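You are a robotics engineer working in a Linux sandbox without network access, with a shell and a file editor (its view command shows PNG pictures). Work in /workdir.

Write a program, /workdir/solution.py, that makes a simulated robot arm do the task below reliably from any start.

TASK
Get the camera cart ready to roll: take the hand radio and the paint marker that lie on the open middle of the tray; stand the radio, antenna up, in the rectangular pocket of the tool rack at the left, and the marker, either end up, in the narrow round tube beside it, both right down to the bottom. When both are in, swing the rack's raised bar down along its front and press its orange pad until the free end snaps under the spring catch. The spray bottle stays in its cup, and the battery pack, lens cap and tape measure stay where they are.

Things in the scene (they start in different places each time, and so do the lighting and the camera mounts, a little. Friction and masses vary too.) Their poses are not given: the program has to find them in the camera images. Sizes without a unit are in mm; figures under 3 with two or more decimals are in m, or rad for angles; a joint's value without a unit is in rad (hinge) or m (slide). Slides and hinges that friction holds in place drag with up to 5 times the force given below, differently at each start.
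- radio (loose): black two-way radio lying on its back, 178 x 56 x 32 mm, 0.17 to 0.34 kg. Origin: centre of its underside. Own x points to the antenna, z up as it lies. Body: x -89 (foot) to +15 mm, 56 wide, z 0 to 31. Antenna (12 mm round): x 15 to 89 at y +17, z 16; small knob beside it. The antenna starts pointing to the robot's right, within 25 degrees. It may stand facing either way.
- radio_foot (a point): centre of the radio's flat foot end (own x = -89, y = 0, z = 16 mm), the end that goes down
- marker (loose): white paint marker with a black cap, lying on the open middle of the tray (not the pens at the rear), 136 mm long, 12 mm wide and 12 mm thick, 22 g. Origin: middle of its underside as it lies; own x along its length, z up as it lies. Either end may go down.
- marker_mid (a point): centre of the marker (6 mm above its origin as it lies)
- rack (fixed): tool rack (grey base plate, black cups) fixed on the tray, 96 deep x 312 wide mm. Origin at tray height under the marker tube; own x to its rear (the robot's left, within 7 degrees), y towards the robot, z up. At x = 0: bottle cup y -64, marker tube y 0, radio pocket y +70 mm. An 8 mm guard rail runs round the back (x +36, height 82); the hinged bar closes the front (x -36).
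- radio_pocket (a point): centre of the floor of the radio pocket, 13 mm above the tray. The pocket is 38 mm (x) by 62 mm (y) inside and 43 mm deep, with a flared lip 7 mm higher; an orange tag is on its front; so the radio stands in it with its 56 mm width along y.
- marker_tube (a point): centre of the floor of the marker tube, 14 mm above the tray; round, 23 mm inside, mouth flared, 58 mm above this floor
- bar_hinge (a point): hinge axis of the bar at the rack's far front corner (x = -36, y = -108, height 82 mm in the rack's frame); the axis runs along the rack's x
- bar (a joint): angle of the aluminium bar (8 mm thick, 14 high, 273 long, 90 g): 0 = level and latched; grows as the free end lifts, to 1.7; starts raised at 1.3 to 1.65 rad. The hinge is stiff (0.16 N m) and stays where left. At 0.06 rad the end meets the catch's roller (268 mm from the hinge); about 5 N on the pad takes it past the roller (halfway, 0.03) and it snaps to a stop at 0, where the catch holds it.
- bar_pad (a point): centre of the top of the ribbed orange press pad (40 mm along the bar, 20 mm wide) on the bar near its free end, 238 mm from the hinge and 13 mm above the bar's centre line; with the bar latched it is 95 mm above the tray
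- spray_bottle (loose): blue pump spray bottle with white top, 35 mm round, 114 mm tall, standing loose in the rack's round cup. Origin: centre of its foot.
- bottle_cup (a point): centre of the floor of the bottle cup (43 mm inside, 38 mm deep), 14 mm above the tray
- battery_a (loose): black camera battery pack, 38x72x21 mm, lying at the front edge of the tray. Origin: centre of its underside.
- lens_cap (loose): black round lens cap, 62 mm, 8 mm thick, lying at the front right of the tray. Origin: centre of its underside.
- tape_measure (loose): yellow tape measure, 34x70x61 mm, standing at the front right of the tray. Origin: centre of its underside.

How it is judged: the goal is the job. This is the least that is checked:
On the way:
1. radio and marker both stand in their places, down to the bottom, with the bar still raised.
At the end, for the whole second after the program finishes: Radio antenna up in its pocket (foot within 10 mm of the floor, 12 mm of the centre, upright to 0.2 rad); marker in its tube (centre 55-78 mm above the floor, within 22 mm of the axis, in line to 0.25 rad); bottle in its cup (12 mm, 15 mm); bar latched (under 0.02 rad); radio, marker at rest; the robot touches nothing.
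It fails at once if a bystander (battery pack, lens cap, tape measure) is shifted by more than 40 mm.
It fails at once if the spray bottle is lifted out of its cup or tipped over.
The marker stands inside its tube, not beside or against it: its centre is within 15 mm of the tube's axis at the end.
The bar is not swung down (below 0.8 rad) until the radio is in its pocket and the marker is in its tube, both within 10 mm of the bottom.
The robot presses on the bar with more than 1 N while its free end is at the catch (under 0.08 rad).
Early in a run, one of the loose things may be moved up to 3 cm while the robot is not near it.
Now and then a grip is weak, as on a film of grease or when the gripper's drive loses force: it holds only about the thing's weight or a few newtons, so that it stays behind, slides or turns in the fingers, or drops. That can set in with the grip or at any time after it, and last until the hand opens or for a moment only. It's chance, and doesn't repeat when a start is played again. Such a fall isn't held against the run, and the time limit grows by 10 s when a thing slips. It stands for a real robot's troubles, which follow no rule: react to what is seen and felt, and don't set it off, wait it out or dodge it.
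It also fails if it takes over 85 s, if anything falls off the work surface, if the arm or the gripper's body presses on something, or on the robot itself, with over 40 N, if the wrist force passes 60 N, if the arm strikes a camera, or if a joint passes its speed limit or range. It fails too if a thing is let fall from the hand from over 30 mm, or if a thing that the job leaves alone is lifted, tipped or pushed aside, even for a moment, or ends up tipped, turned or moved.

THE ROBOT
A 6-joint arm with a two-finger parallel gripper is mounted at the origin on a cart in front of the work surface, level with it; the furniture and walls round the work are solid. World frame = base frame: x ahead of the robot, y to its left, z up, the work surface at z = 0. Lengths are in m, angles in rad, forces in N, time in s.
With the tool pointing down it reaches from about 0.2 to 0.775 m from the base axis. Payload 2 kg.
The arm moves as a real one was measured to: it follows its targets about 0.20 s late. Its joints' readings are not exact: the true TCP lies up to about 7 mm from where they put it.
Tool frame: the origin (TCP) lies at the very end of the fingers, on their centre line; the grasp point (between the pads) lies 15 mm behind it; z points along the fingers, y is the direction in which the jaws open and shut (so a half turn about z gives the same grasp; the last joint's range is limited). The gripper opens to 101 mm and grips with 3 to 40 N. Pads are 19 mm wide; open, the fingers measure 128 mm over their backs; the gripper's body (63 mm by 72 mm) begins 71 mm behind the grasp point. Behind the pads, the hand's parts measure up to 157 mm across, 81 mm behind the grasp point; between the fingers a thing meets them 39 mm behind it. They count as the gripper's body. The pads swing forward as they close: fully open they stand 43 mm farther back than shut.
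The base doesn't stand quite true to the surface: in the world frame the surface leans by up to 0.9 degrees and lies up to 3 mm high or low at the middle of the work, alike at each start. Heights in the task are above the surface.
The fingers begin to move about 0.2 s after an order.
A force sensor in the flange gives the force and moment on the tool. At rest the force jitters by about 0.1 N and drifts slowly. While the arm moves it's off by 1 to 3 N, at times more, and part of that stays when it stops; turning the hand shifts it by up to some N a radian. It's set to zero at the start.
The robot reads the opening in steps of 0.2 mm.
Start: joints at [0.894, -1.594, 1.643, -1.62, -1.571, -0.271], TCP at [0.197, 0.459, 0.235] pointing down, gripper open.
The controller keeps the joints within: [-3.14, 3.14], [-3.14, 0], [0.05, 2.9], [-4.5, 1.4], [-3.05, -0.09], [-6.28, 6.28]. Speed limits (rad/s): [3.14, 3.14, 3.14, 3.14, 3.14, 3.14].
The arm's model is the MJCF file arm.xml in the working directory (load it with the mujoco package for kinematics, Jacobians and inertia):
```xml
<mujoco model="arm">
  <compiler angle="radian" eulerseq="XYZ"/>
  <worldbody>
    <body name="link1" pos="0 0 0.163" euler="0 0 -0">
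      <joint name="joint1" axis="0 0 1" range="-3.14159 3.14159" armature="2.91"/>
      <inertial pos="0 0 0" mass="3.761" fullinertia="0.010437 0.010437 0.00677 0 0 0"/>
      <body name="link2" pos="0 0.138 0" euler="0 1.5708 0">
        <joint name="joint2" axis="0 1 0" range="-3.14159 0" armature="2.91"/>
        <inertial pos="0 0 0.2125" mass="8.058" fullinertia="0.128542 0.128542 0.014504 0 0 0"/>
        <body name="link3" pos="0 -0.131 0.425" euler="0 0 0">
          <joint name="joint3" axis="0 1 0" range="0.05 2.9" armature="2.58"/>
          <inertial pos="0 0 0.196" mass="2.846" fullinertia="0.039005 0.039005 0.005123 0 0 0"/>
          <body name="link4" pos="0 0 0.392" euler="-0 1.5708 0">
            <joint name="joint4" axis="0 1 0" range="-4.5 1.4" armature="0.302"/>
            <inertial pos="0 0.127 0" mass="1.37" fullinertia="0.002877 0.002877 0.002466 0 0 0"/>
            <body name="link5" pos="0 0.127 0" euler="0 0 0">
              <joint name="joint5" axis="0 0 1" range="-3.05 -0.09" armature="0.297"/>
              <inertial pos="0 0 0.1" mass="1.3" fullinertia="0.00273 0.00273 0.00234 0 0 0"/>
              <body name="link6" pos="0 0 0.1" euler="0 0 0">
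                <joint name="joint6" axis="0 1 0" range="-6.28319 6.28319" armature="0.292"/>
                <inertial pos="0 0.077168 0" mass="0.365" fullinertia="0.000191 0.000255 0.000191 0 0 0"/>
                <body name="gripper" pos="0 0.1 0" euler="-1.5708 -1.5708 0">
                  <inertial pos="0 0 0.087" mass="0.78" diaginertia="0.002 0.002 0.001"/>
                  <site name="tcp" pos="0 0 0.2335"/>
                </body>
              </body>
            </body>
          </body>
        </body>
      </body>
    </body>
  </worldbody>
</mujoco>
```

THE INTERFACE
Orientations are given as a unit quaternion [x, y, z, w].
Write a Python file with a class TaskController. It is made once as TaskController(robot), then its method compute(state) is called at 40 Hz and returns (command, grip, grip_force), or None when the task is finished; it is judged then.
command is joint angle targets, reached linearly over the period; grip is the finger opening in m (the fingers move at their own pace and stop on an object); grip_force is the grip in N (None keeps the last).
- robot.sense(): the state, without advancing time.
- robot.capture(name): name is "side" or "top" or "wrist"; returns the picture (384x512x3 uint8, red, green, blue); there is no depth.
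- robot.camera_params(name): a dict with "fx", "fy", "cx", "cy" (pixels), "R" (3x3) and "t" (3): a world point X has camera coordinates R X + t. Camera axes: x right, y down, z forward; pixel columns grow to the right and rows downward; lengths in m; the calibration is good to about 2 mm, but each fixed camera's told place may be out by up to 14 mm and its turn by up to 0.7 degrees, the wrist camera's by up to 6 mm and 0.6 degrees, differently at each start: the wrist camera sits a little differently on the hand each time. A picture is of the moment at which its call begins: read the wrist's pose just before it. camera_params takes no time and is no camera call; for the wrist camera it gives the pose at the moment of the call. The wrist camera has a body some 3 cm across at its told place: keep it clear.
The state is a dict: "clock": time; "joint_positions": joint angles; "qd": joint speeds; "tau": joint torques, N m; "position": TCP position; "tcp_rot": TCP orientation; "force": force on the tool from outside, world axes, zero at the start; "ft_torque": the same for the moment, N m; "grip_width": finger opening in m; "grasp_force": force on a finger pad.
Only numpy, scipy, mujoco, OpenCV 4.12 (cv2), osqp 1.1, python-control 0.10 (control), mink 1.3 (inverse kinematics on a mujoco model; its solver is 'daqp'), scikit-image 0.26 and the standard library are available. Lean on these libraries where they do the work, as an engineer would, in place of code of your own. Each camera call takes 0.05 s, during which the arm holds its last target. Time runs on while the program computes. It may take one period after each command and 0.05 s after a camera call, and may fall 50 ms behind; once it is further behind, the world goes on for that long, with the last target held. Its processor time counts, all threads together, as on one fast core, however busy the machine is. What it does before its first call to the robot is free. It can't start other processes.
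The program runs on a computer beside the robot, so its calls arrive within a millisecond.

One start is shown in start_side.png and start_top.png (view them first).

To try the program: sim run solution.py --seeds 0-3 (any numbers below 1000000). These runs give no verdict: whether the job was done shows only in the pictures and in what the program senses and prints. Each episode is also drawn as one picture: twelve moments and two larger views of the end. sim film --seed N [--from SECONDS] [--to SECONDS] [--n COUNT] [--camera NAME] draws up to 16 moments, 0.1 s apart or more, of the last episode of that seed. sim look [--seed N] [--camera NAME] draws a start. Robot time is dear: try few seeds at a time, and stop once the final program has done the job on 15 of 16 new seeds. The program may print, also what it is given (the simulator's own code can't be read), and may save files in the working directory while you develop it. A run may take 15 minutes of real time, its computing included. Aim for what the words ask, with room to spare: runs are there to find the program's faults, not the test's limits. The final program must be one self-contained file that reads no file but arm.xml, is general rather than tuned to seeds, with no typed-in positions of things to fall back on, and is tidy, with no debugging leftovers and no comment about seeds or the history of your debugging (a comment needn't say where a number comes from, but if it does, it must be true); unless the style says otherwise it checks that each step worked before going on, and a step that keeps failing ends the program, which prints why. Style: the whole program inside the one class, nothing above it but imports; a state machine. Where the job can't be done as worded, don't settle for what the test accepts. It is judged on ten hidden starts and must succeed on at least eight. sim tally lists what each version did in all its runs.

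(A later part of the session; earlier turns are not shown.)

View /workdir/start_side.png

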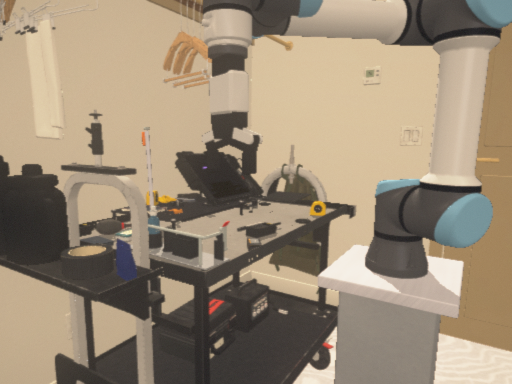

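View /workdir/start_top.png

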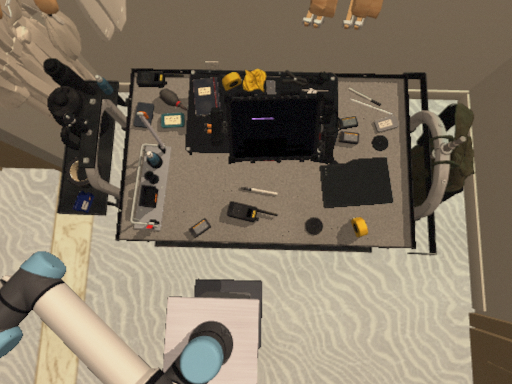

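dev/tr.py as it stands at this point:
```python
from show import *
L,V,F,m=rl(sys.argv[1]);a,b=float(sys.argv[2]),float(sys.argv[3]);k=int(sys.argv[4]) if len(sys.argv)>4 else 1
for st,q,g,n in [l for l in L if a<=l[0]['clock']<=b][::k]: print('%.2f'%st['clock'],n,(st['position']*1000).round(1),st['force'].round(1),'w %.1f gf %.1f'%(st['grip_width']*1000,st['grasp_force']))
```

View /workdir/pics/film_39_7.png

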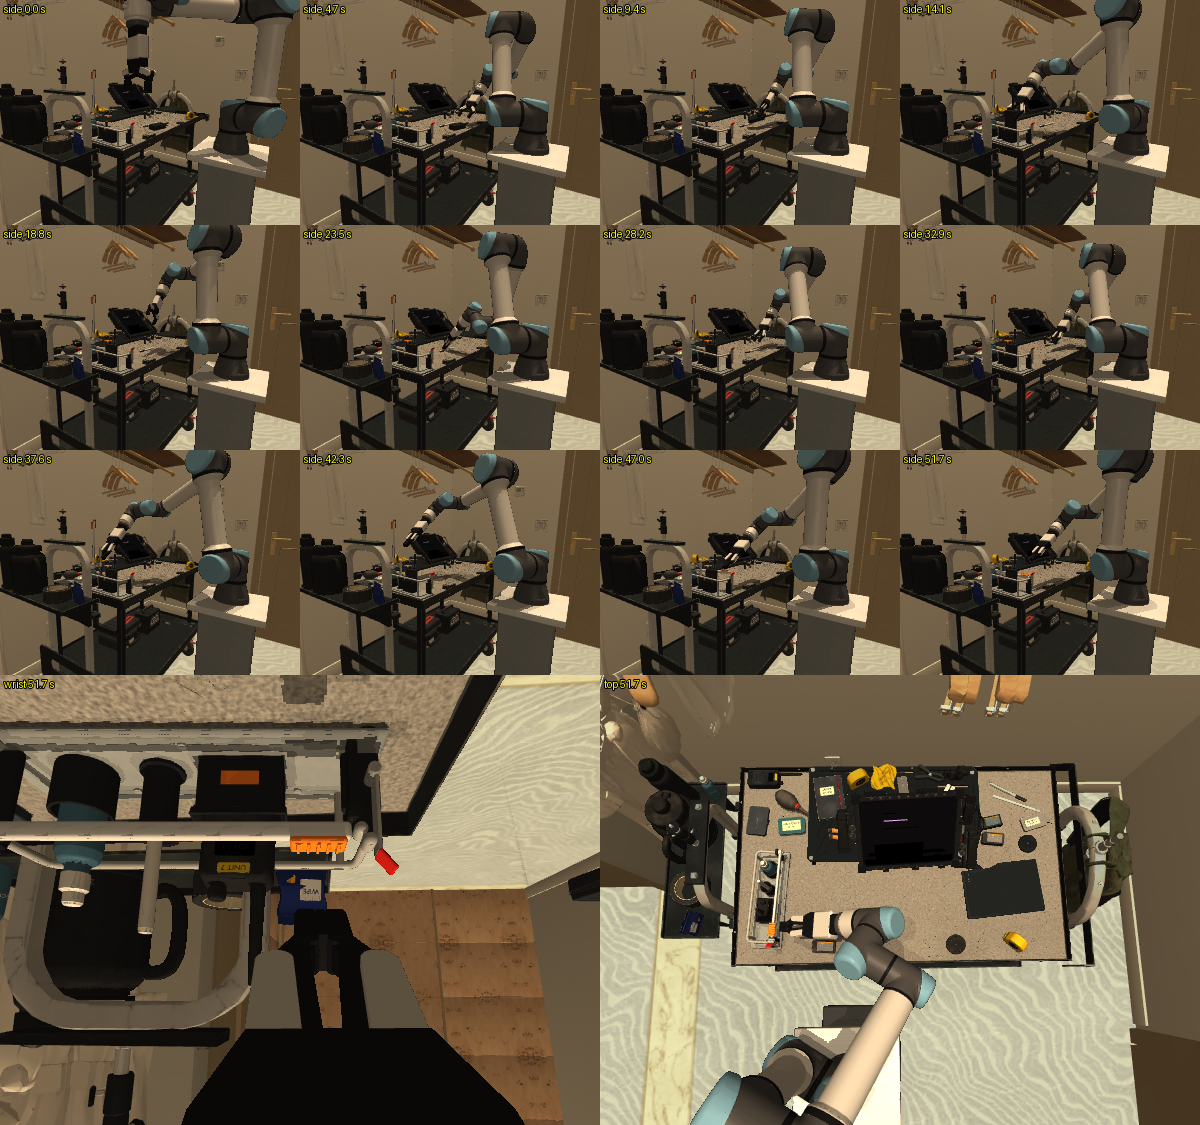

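```bash
cd /workdir/dev; cat inj.txt; . ./fn.sh; inj 15 "[('radio','carry',.5,'weak',.3),('marker','insert',.3,'open',.4)]"
```

```text
_B3=TaskController
class TaskController(_B3):
    """dev only: PLAN = [(item, state, seconds into it, 'open'|'weak', duration)]"""
    def compute(s,st):
        r=super().compute(st)
        if r is None: return r
        if not hasattr(s,'plan'): s.plan=list(PLAN); s.t0=0; s.last=None; s.act=None
        if s.nm!=s.last: s.last=s.nm; s.t0=st['clock']
        if s.plan and s.plan[0][:2]==(s.item.name,s.nm) and st['clock']-s.t0>=s.plan[0][2]:
            p=s.plan.pop(0); s.act=(p[3],st['clock']+p[4]); print('inject',p,round(st['clock'],1))
        if s.act and st['clock']<s.act[1]:
            return (r[0],s.span+.004,3.) if s.act[0]=='open' else (r[0],r[1],3.)
        return r
seed 15: ran (54.08 s)
  peaks (forces smoothed over 0.04 s; joint_speed as a share of its limit): {'wrist_N': 20.25, 'joint_speed': 0.7}
  printed:
    inject ('radio', 'carry', 0.5, 'weak', 0.3) 11.4
    11.4 s, carry: the grip on the radio has gone weak
    inject ('marker', 'insert', 0.3, 'open', 0.4) 42.0
    Done: radio and marker are in the rack and the bar is latched.
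    survey 0.0, find 1.9, approach 3.4, grip 4.5, lift 7.9, turn 8.6, carry 10.9, set_down 11.4, approach 15.8, grip 16.2, lift 19.6, turn 20.3, carry 22.6, aim 24.6, insert 24.8, verify 28.3, find 29.2, approach 31.8, grip 33.0, lift 36.3, turn 37.0, carry 39.3, aim 41.5, insert 41.6, verify 43.3, swing 43.8, press 49.3
    /workdir/dev/r_1799225068225.pkl
seed 15 drawn, picture: /workdir/pics/film_40_15.png
1 run
```

```bash
cd /workdir; md5sum solution.py; sim run solution.py --seeds 100-103
```

```text
792d06cedf5b42be9a6984fd364018d6  solution.py
seed 100: ran (44.88 s)
  peaks (forces smoothed over 0.04 s; joint_speed as a share of its limit): {'wrist_N': 12.67, 'joint_speed': 0.71}
  printed:
    Done: radio and marker are in the rack and the bar is latched.
seed 101: ran (44.78 s)
  peaks (forces smoothed over 0.04 s; joint_speed as a share of its limit): {'wrist_N': 12.17, 'joint_speed': 0.7}
  printed:
    Done: radio and marker are in the rack and the bar is latched.
seed 102: ran (52.18 s)
  peaks (forces smoothed over 0.04 s; joint_speed as a share of its limit): {'wrist_N': 28.78, 'joint_speed': 0.7}
  printed:
    8.6 s, lift: the radio has slipped out of the fingers
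    Done: radio and marker are in the rack and the bar is latched.
seed 103: ran (44.03 s)
  peaks (forces smoothed over 0.04 s; joint_speed as a share of its limit): {'wrist_N': 12.93, 'joint_speed': 0.71}
  printed:
    Done: radio and marker are in the rack and the bar is latched.
seed 100 drawn, picture: /workdir/pics/film_44_100.png
seed 101 drawn, picture: /workdir/pics/film_44_101.png
seed 102 drawn, picture: /workdir/pics/film_44_102.png
seed 103 drawn, picture: /workdir/pics/film_44_103.png
4 run
```

```bash
cd /workdir; cat > dev/ends.py <<'E'
import sys,cv2,numpy as np
ims=[cv2.imread(f)[675:] for f in sys.argv[1:]]
cv2.imwrite('/tmp/e.png',np.vstack(ims))
E
python dev/ends.py pics/film_44_10*.png; sim tally | tail -12; sim film --seed 102 --from 7 --to 16 --n 16 --camera wrist
```

View /tmp/e.png

```text
version 9, dev/dbg.py: 1 runs, on seeds 8; peak wrist force 14 N, highest fall 24 mm, largest shift of a thing to be left alone 0 mm
version 10, dev/dbg.py: 1 runs, on seeds 10; peak wrist force 24 N, highest fall 25 mm, largest shift of a thing to be left alone 0 mm
version 11, dev/dbg.py: 1 runs, on seeds 11; peak wrist force 15 N, highest fall 0 mm, largest shift of a thing to be left alone 0 mm
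version 12, dev/dbg.py: 1 runs, on seeds 11; peak wrist force 15 N, highest fall 0 mm, largest shift of a thing to be left alone 0 mm
version 13, dev/dbg.py: 1 runs, on seeds 13; peak wrist force 13 N, highest fall 37 mm, largest shift of a thing to be left alone 0 mm
version 14, dev/dbg.py: 1 runs, on seeds 9; peak wrist force 28 N, highest fall 23 mm, largest shift of a thing to be left alone 0 mm
version 15, dev/dbg.py: 1 runs, on seeds 11; peak wrist force 21 N, highest fall 33 mm, largest shift of a thing to be left alone 0 mm
version 16, dev/dbg.py: 1 runs, on seeds 8; peak wrist force 15 N, highest fall 31 mm, largest shift of a thing to be left alone 0 mm
version 17, dev/dbg.py: 1 runs, on seeds 5; peak wrist force 15 N, highest fall 0 mm, largest shift of a thing to be left alone 0 mm
version 18, dev/dbg.py: 1 runs, on seeds 7; peak wrist force 22 N, highest fall 0 mm, largest shift of a thing to be left alone 0 mm
version 19, dev/dbg.py: 1 runs, on seeds 15; peak wrist force 20 N, highest fall 33 mm, largest shift of a thing to be left alone 0 mm
version 20, solution.py as it stands: 4 runs, on seeds 100-103; peak wrist force 29 N, highest fall 0 mm, largest shift of a thing to be left alone 0 mm
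picture: /workdir/pics/part_0_102.png
```

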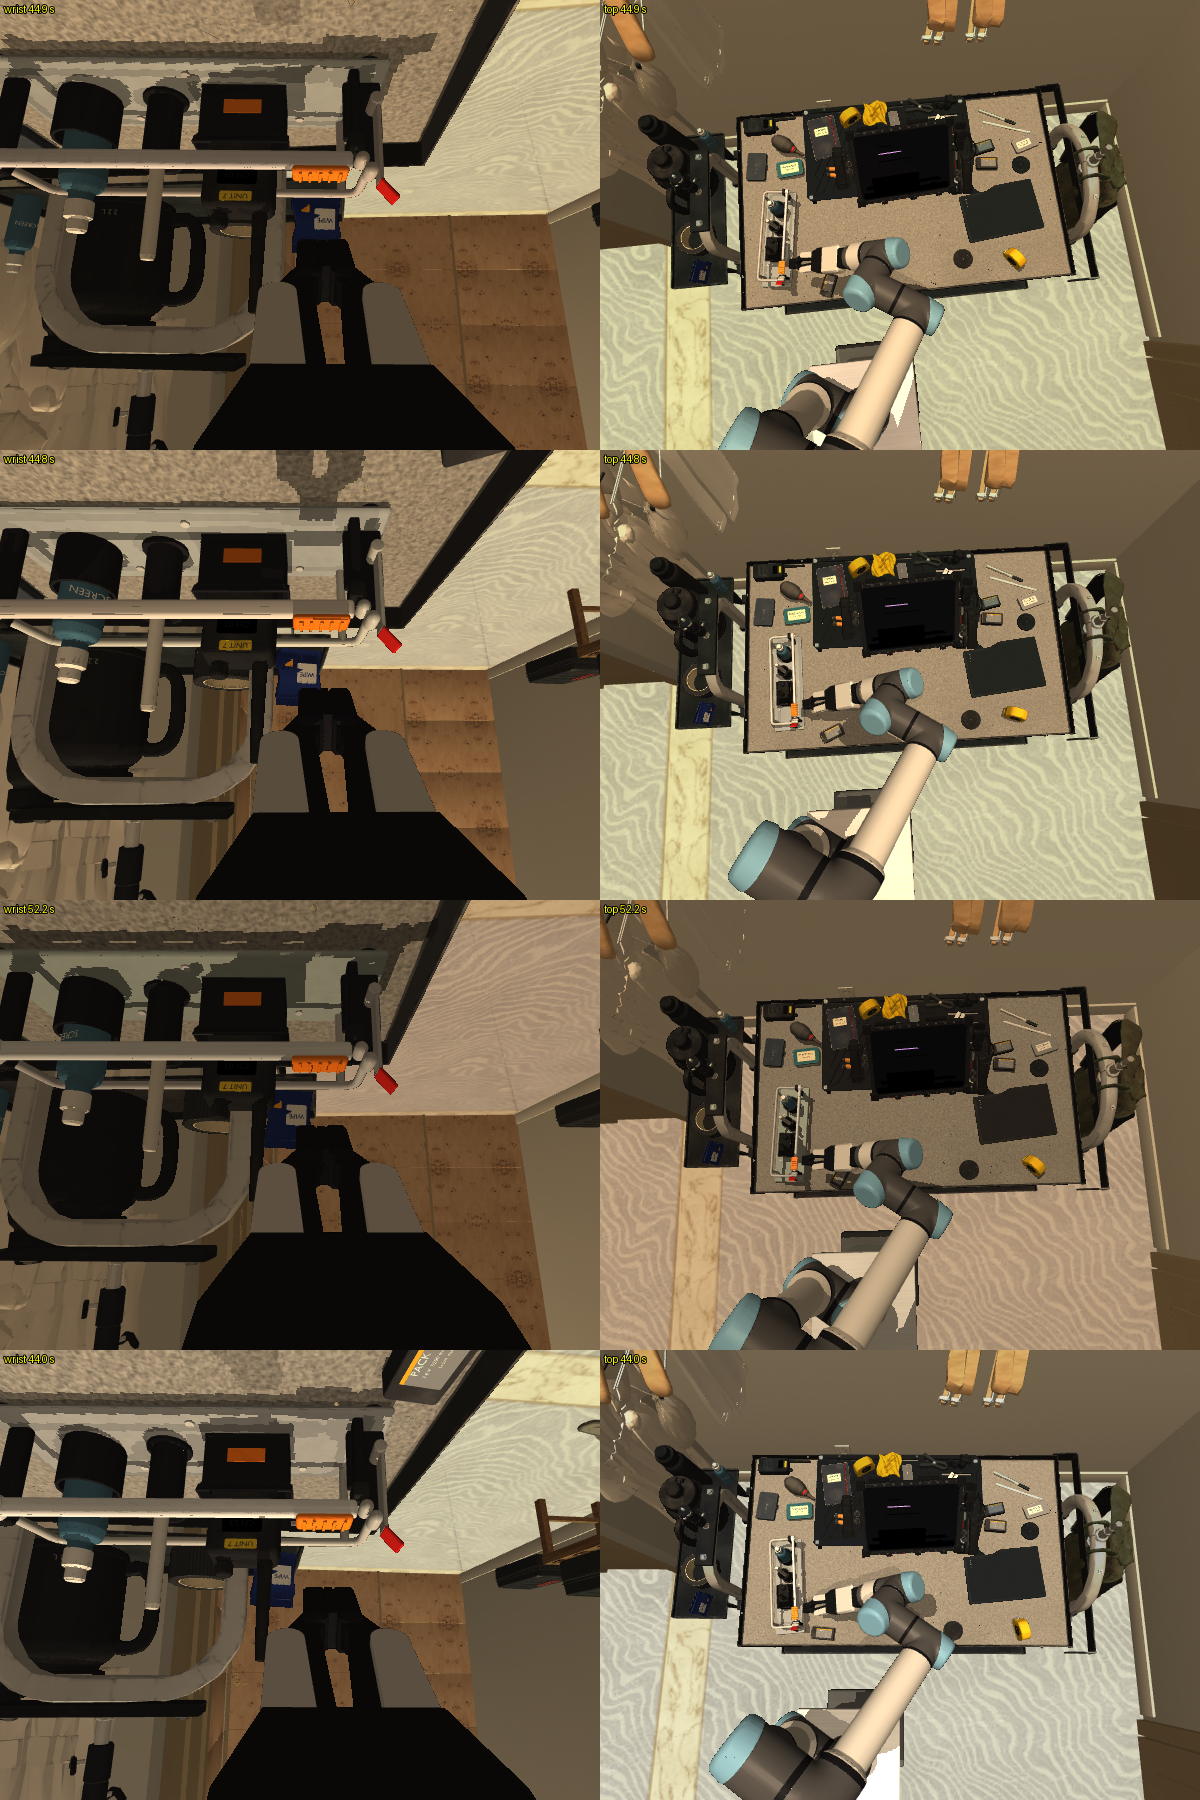

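View /workdir/pics/part_0_102.png

```bash
cd /workdir; sim film --seed 15 --from 11.5 --to 16 --n 12 --camera wrist; cd dev; python tr.py 068225 13.0 15.6 4; python tr.py 068225 41.6 43.3 4
```

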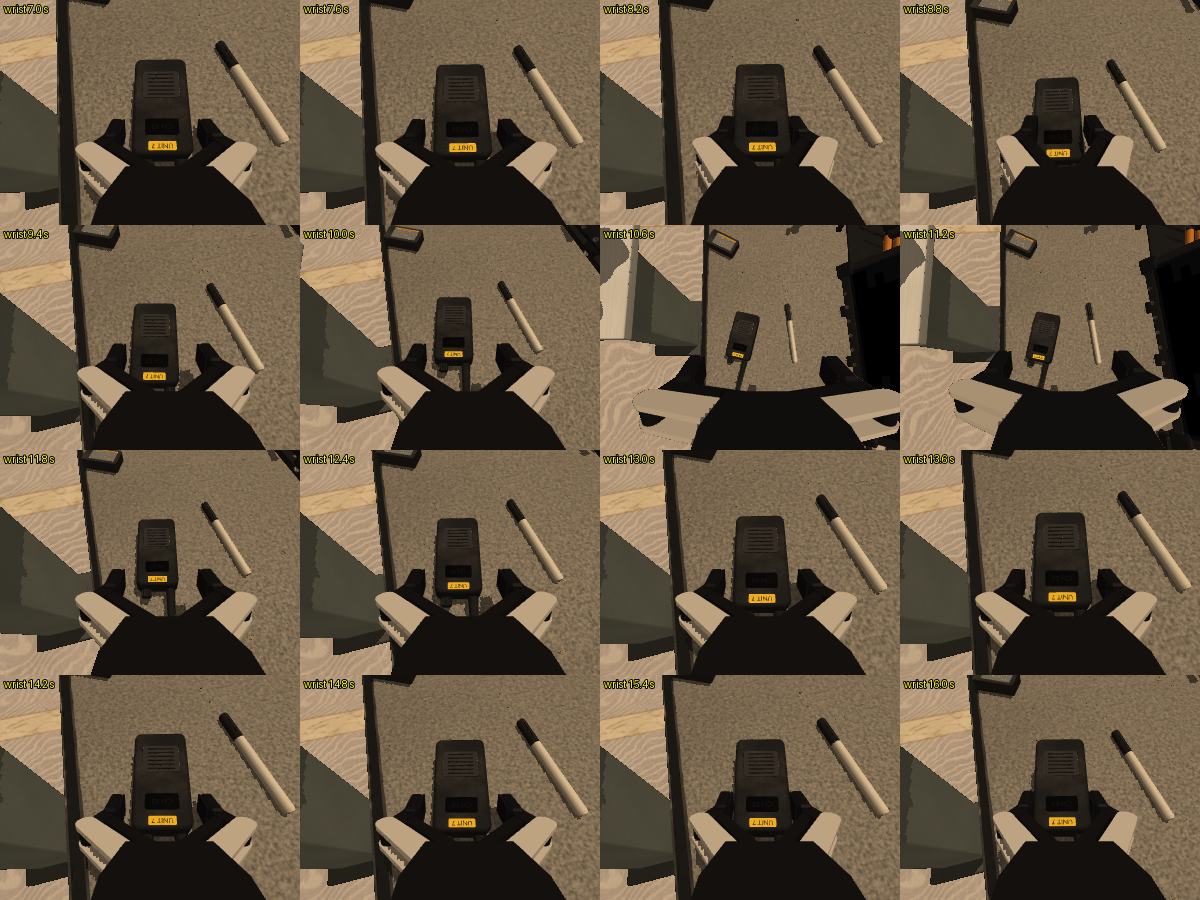

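```text
picture: /workdir/pics/part_1_15.png
13.00 set_down [436.  -77.8  90.6] [ 1.1 -0.8 -0.7] w 53.6 gf 49.7
13.10 set_down [433.9 -84.3  90.6] [-1.8 -1.1 -0.5] w 53.6 gf 49.7
13.20 set_down [432.5 -89.8  86.5] [-1.2  0.3  2.7] w 53.6 gf 49.7
13.30 set_down [431.9 -92.3  72.2] [ 0.5 -1.2  1.1] w 53.6 gf 49.8
13.40 set_down [431.5 -92.2  51.9] [-2.  -0.2 -1.8] w 53.6 gf 49.8
13.50 set_down [431.2 -91.6  37.5] [-1.7  0.3 -3.4] w 53.6 gf 49.8
13.60 set_down [431.2 -91.6  33.4] [-1.2 -0.8 -0.6] w 53.6 gf 49.8
13.70 set_down [431.4 -91.7  33.5] [-1.8 -1.1 -0.3] w 53.6 gf 49.8
13.80 set_down [431.4 -91.7  33.8] [-1.5 -0.8  0. ] w 53.6 gf 49.8
13.90 set_down [431.5 -91.8  33.8] [-1.7 -0.6 -0.5] w 53.6 gf 49.8
14.00 set_down [431.4 -91.8  33. ] [-1.7 -0.4  0. ] w 53.6 gf 49.8
14.10 set_down [431.4 -91.8  31.8] [-1.8 -0.3 -0.9] w 53.6 gf 49.8
14.20 set_down [431.4 -91.7  30.3] [-1.6 -0.6  0. ] w 53.6 gf 49.6
14.30 set_down [431.5 -91.7  28.9] [-1.6 -2.2  6. ] w 53.6 gf 50.1
14.40 set_down [431.6 -91.7  27.7] [-1.3 -2.7  9.4] w 53.6 gf 50.3
14.50 set_down [431.6 -91.5  28.5] [-0.7  0.9  5.4] w 53.6 gf 50.0
14.60 set_down [431.6 -91.5  29.1] [-0.9  0.6  3.3] w 53.6 gf 49.9
14.70 set_down [431.6 -91.6  29.4] [-1.1  0.8  2.5] w 53.6 gf 50.0
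14.80 set_down [431.5 -91.7  29.5] [-0.9 -0.3  2.2] w 61.8 gf 0.0
14.90 set_down [431.5 -91.8  29.5] [-1.1 -0.2  1.6] w 70.9 gf 0.0
15.00 set_down [431.5 -91.8  29.6] [-0.9 -0.4  1.8] w 71.1 gf 0.0
15.10 set_down [431.5 -91.8  29.6] [-0.9 -0.2  1.9] w 71.1 gf 0.0
15.20 set_down [431.5 -92.7  30.6] [-0.7  0.5  0.2] w 71.1 gf 0.0
15.30 set_down [431.6 -99.5  37.5] [-0.6 -0.4  0.7] w 71.1 gf 0.0
15.40 set_down [ 432.2 -112.8   50.6] [ 0.  -0.   3.9] w 71.1 gf 0.0
15.50 set_down [ 432.6 -126.4   64. ] [-1.5 -0.6  2.5] w 71.1 gf 0.0
15.60 set_down [ 432.9 -133.9   71.5] [-1.1 -1.   2.4] w 71.1 gf 0.0
41.60 aim [579.1 229.5 165.7] [-1.4 -2.6 -0.2] w 8.4 gf 34.7
41.75 insert [579.2 229.1 165.7] [-1.4 -2.6 -0.6] w 8.4 gf 34.7
41.85 insert [579.2 229.1 165.3] [-1.4 -2.9 -0.2] w 8.4 gf 34.7
41.95 insert [579.4 229.1 162.1] [-1.6 -3.3 -0.6] w 8.4 gf 34.7
42.05 insert [579.4 229.2 158.7] [-1.9 -2.7 -1.5] w 10.8 gf 4.4
42.15 insert [579.4 229.1 158.1] [-1.9 -2.9 -0.4] w 10.8 gf 4.4
42.25 insert [579.6 229.1 157.2] [-1.5 -3.2 -0.3] w 15.0 gf 0.0
42.35 insert [579.6 229.2 154.8] [-1.5 -2.8 -0.2] w 15.0 gf 0.0
42.45 insert [579.7 229.1 151.7] [-0.9 -2.9 -0.1] w 15.0 gf 0.0
42.55 insert [579.8 229.2 148.4] [-1.8 -2.2 -0.1] w 15.0 gf 0.0
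42.65 insert [580.8 229.7 146.6] [-2.5 -2.9 23.7] w 8.2 gf 35.1
42.75 insert [580.7 229.6 146.9] [-2.4 -3.2 11.3] w 8.2 gf 34.1
42.90 insert [580.  229.2 147.3] [-1.  -2.4  0.5] w 8.0 gf 34.7
43.00 insert [579.8 229.2 147.5] [-1.1 -2.6 -0.6] w 8.0 gf 34.7
43.10 insert [579.8 229.2 147.6] [-1.2 -2.6 -0.5] w 13.1 gf 0.0
43.20 insert [579.8 229.2 147.6] [-1.  -2.7 -0.3] w 25.7 gf 0.0
43.30 insert [579.8 229.2 147.7] [-1.3 -2.8 -0.5] w 27.0 gf 0.0
```

```bash
cd /workdir; sim film --seed 15 --from 14.2 --to 15.7 --n 8 --camera side; sim tally | head -12
```

View /workdir/pics/part_1_15.png

```text
picture: /workdir/pics/part_2_15.png
versions 1-8: 29 runs
version 9, dev/dbg.py: 1 runs, on seeds 8; peak wrist force 14 N, highest fall 24 mm, largest shift of a thing to be left alone 0 mm
version 10, dev/dbg.py: 1 runs, on seeds 10; peak wrist force 24 N, highest fall 25 mm, largest shift of a thing to be left alone 0 mm
version 11, dev/dbg.py: 1 runs, on seeds 11; peak wrist force 15 N, highest fall 0 mm, largest shift of a thing to be left alone 0 mm
version 12, dev/dbg.py: 1 runs, on seeds 11; peak wrist force 15 N, highest fall 0 mm, largest shift of a thing to be left alone 0 mm
version 13, dev/dbg.py: 1 runs, on seeds 13; peak wrist force 13 N, highest fall 37 mm, largest shift of a thing to be left alone 0 mm
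version 14, dev/dbg.py: 1 runs, on seeds 9; peak wrist force 28 N, highest fall 23 mm, largest shift of a thing to be left alone 0 mm
version 15, dev/dbg.py: 1 runs, on seeds 11; peak wrist force 21 N, highest fall 33 mm, largest shift of a thing to be left alone 0 mm
version 16, dev/dbg.py: 1 runs, on seeds 8; peak wrist force 15 N, highest fall 31 mm, largest shift of a thing to be left alone 0 mm
version 17, dev/dbg.py: 1 runs, on seeds 5; peak wrist force 15 N, highest fall 0 mm, largest shift of a thing to be left alone 0 mm
version 18, dev/dbg.py: 1 runs, on seeds 7; peak wrist force 22 N, highest fall 0 mm, largest shift of a thing to be left alone 0 mm
version 19, dev/dbg.py: 1 runs, on seeds 15; peak wrist force 20 N, highest fall 33 mm, largest shift of a thing to be left alone 0 mm
```

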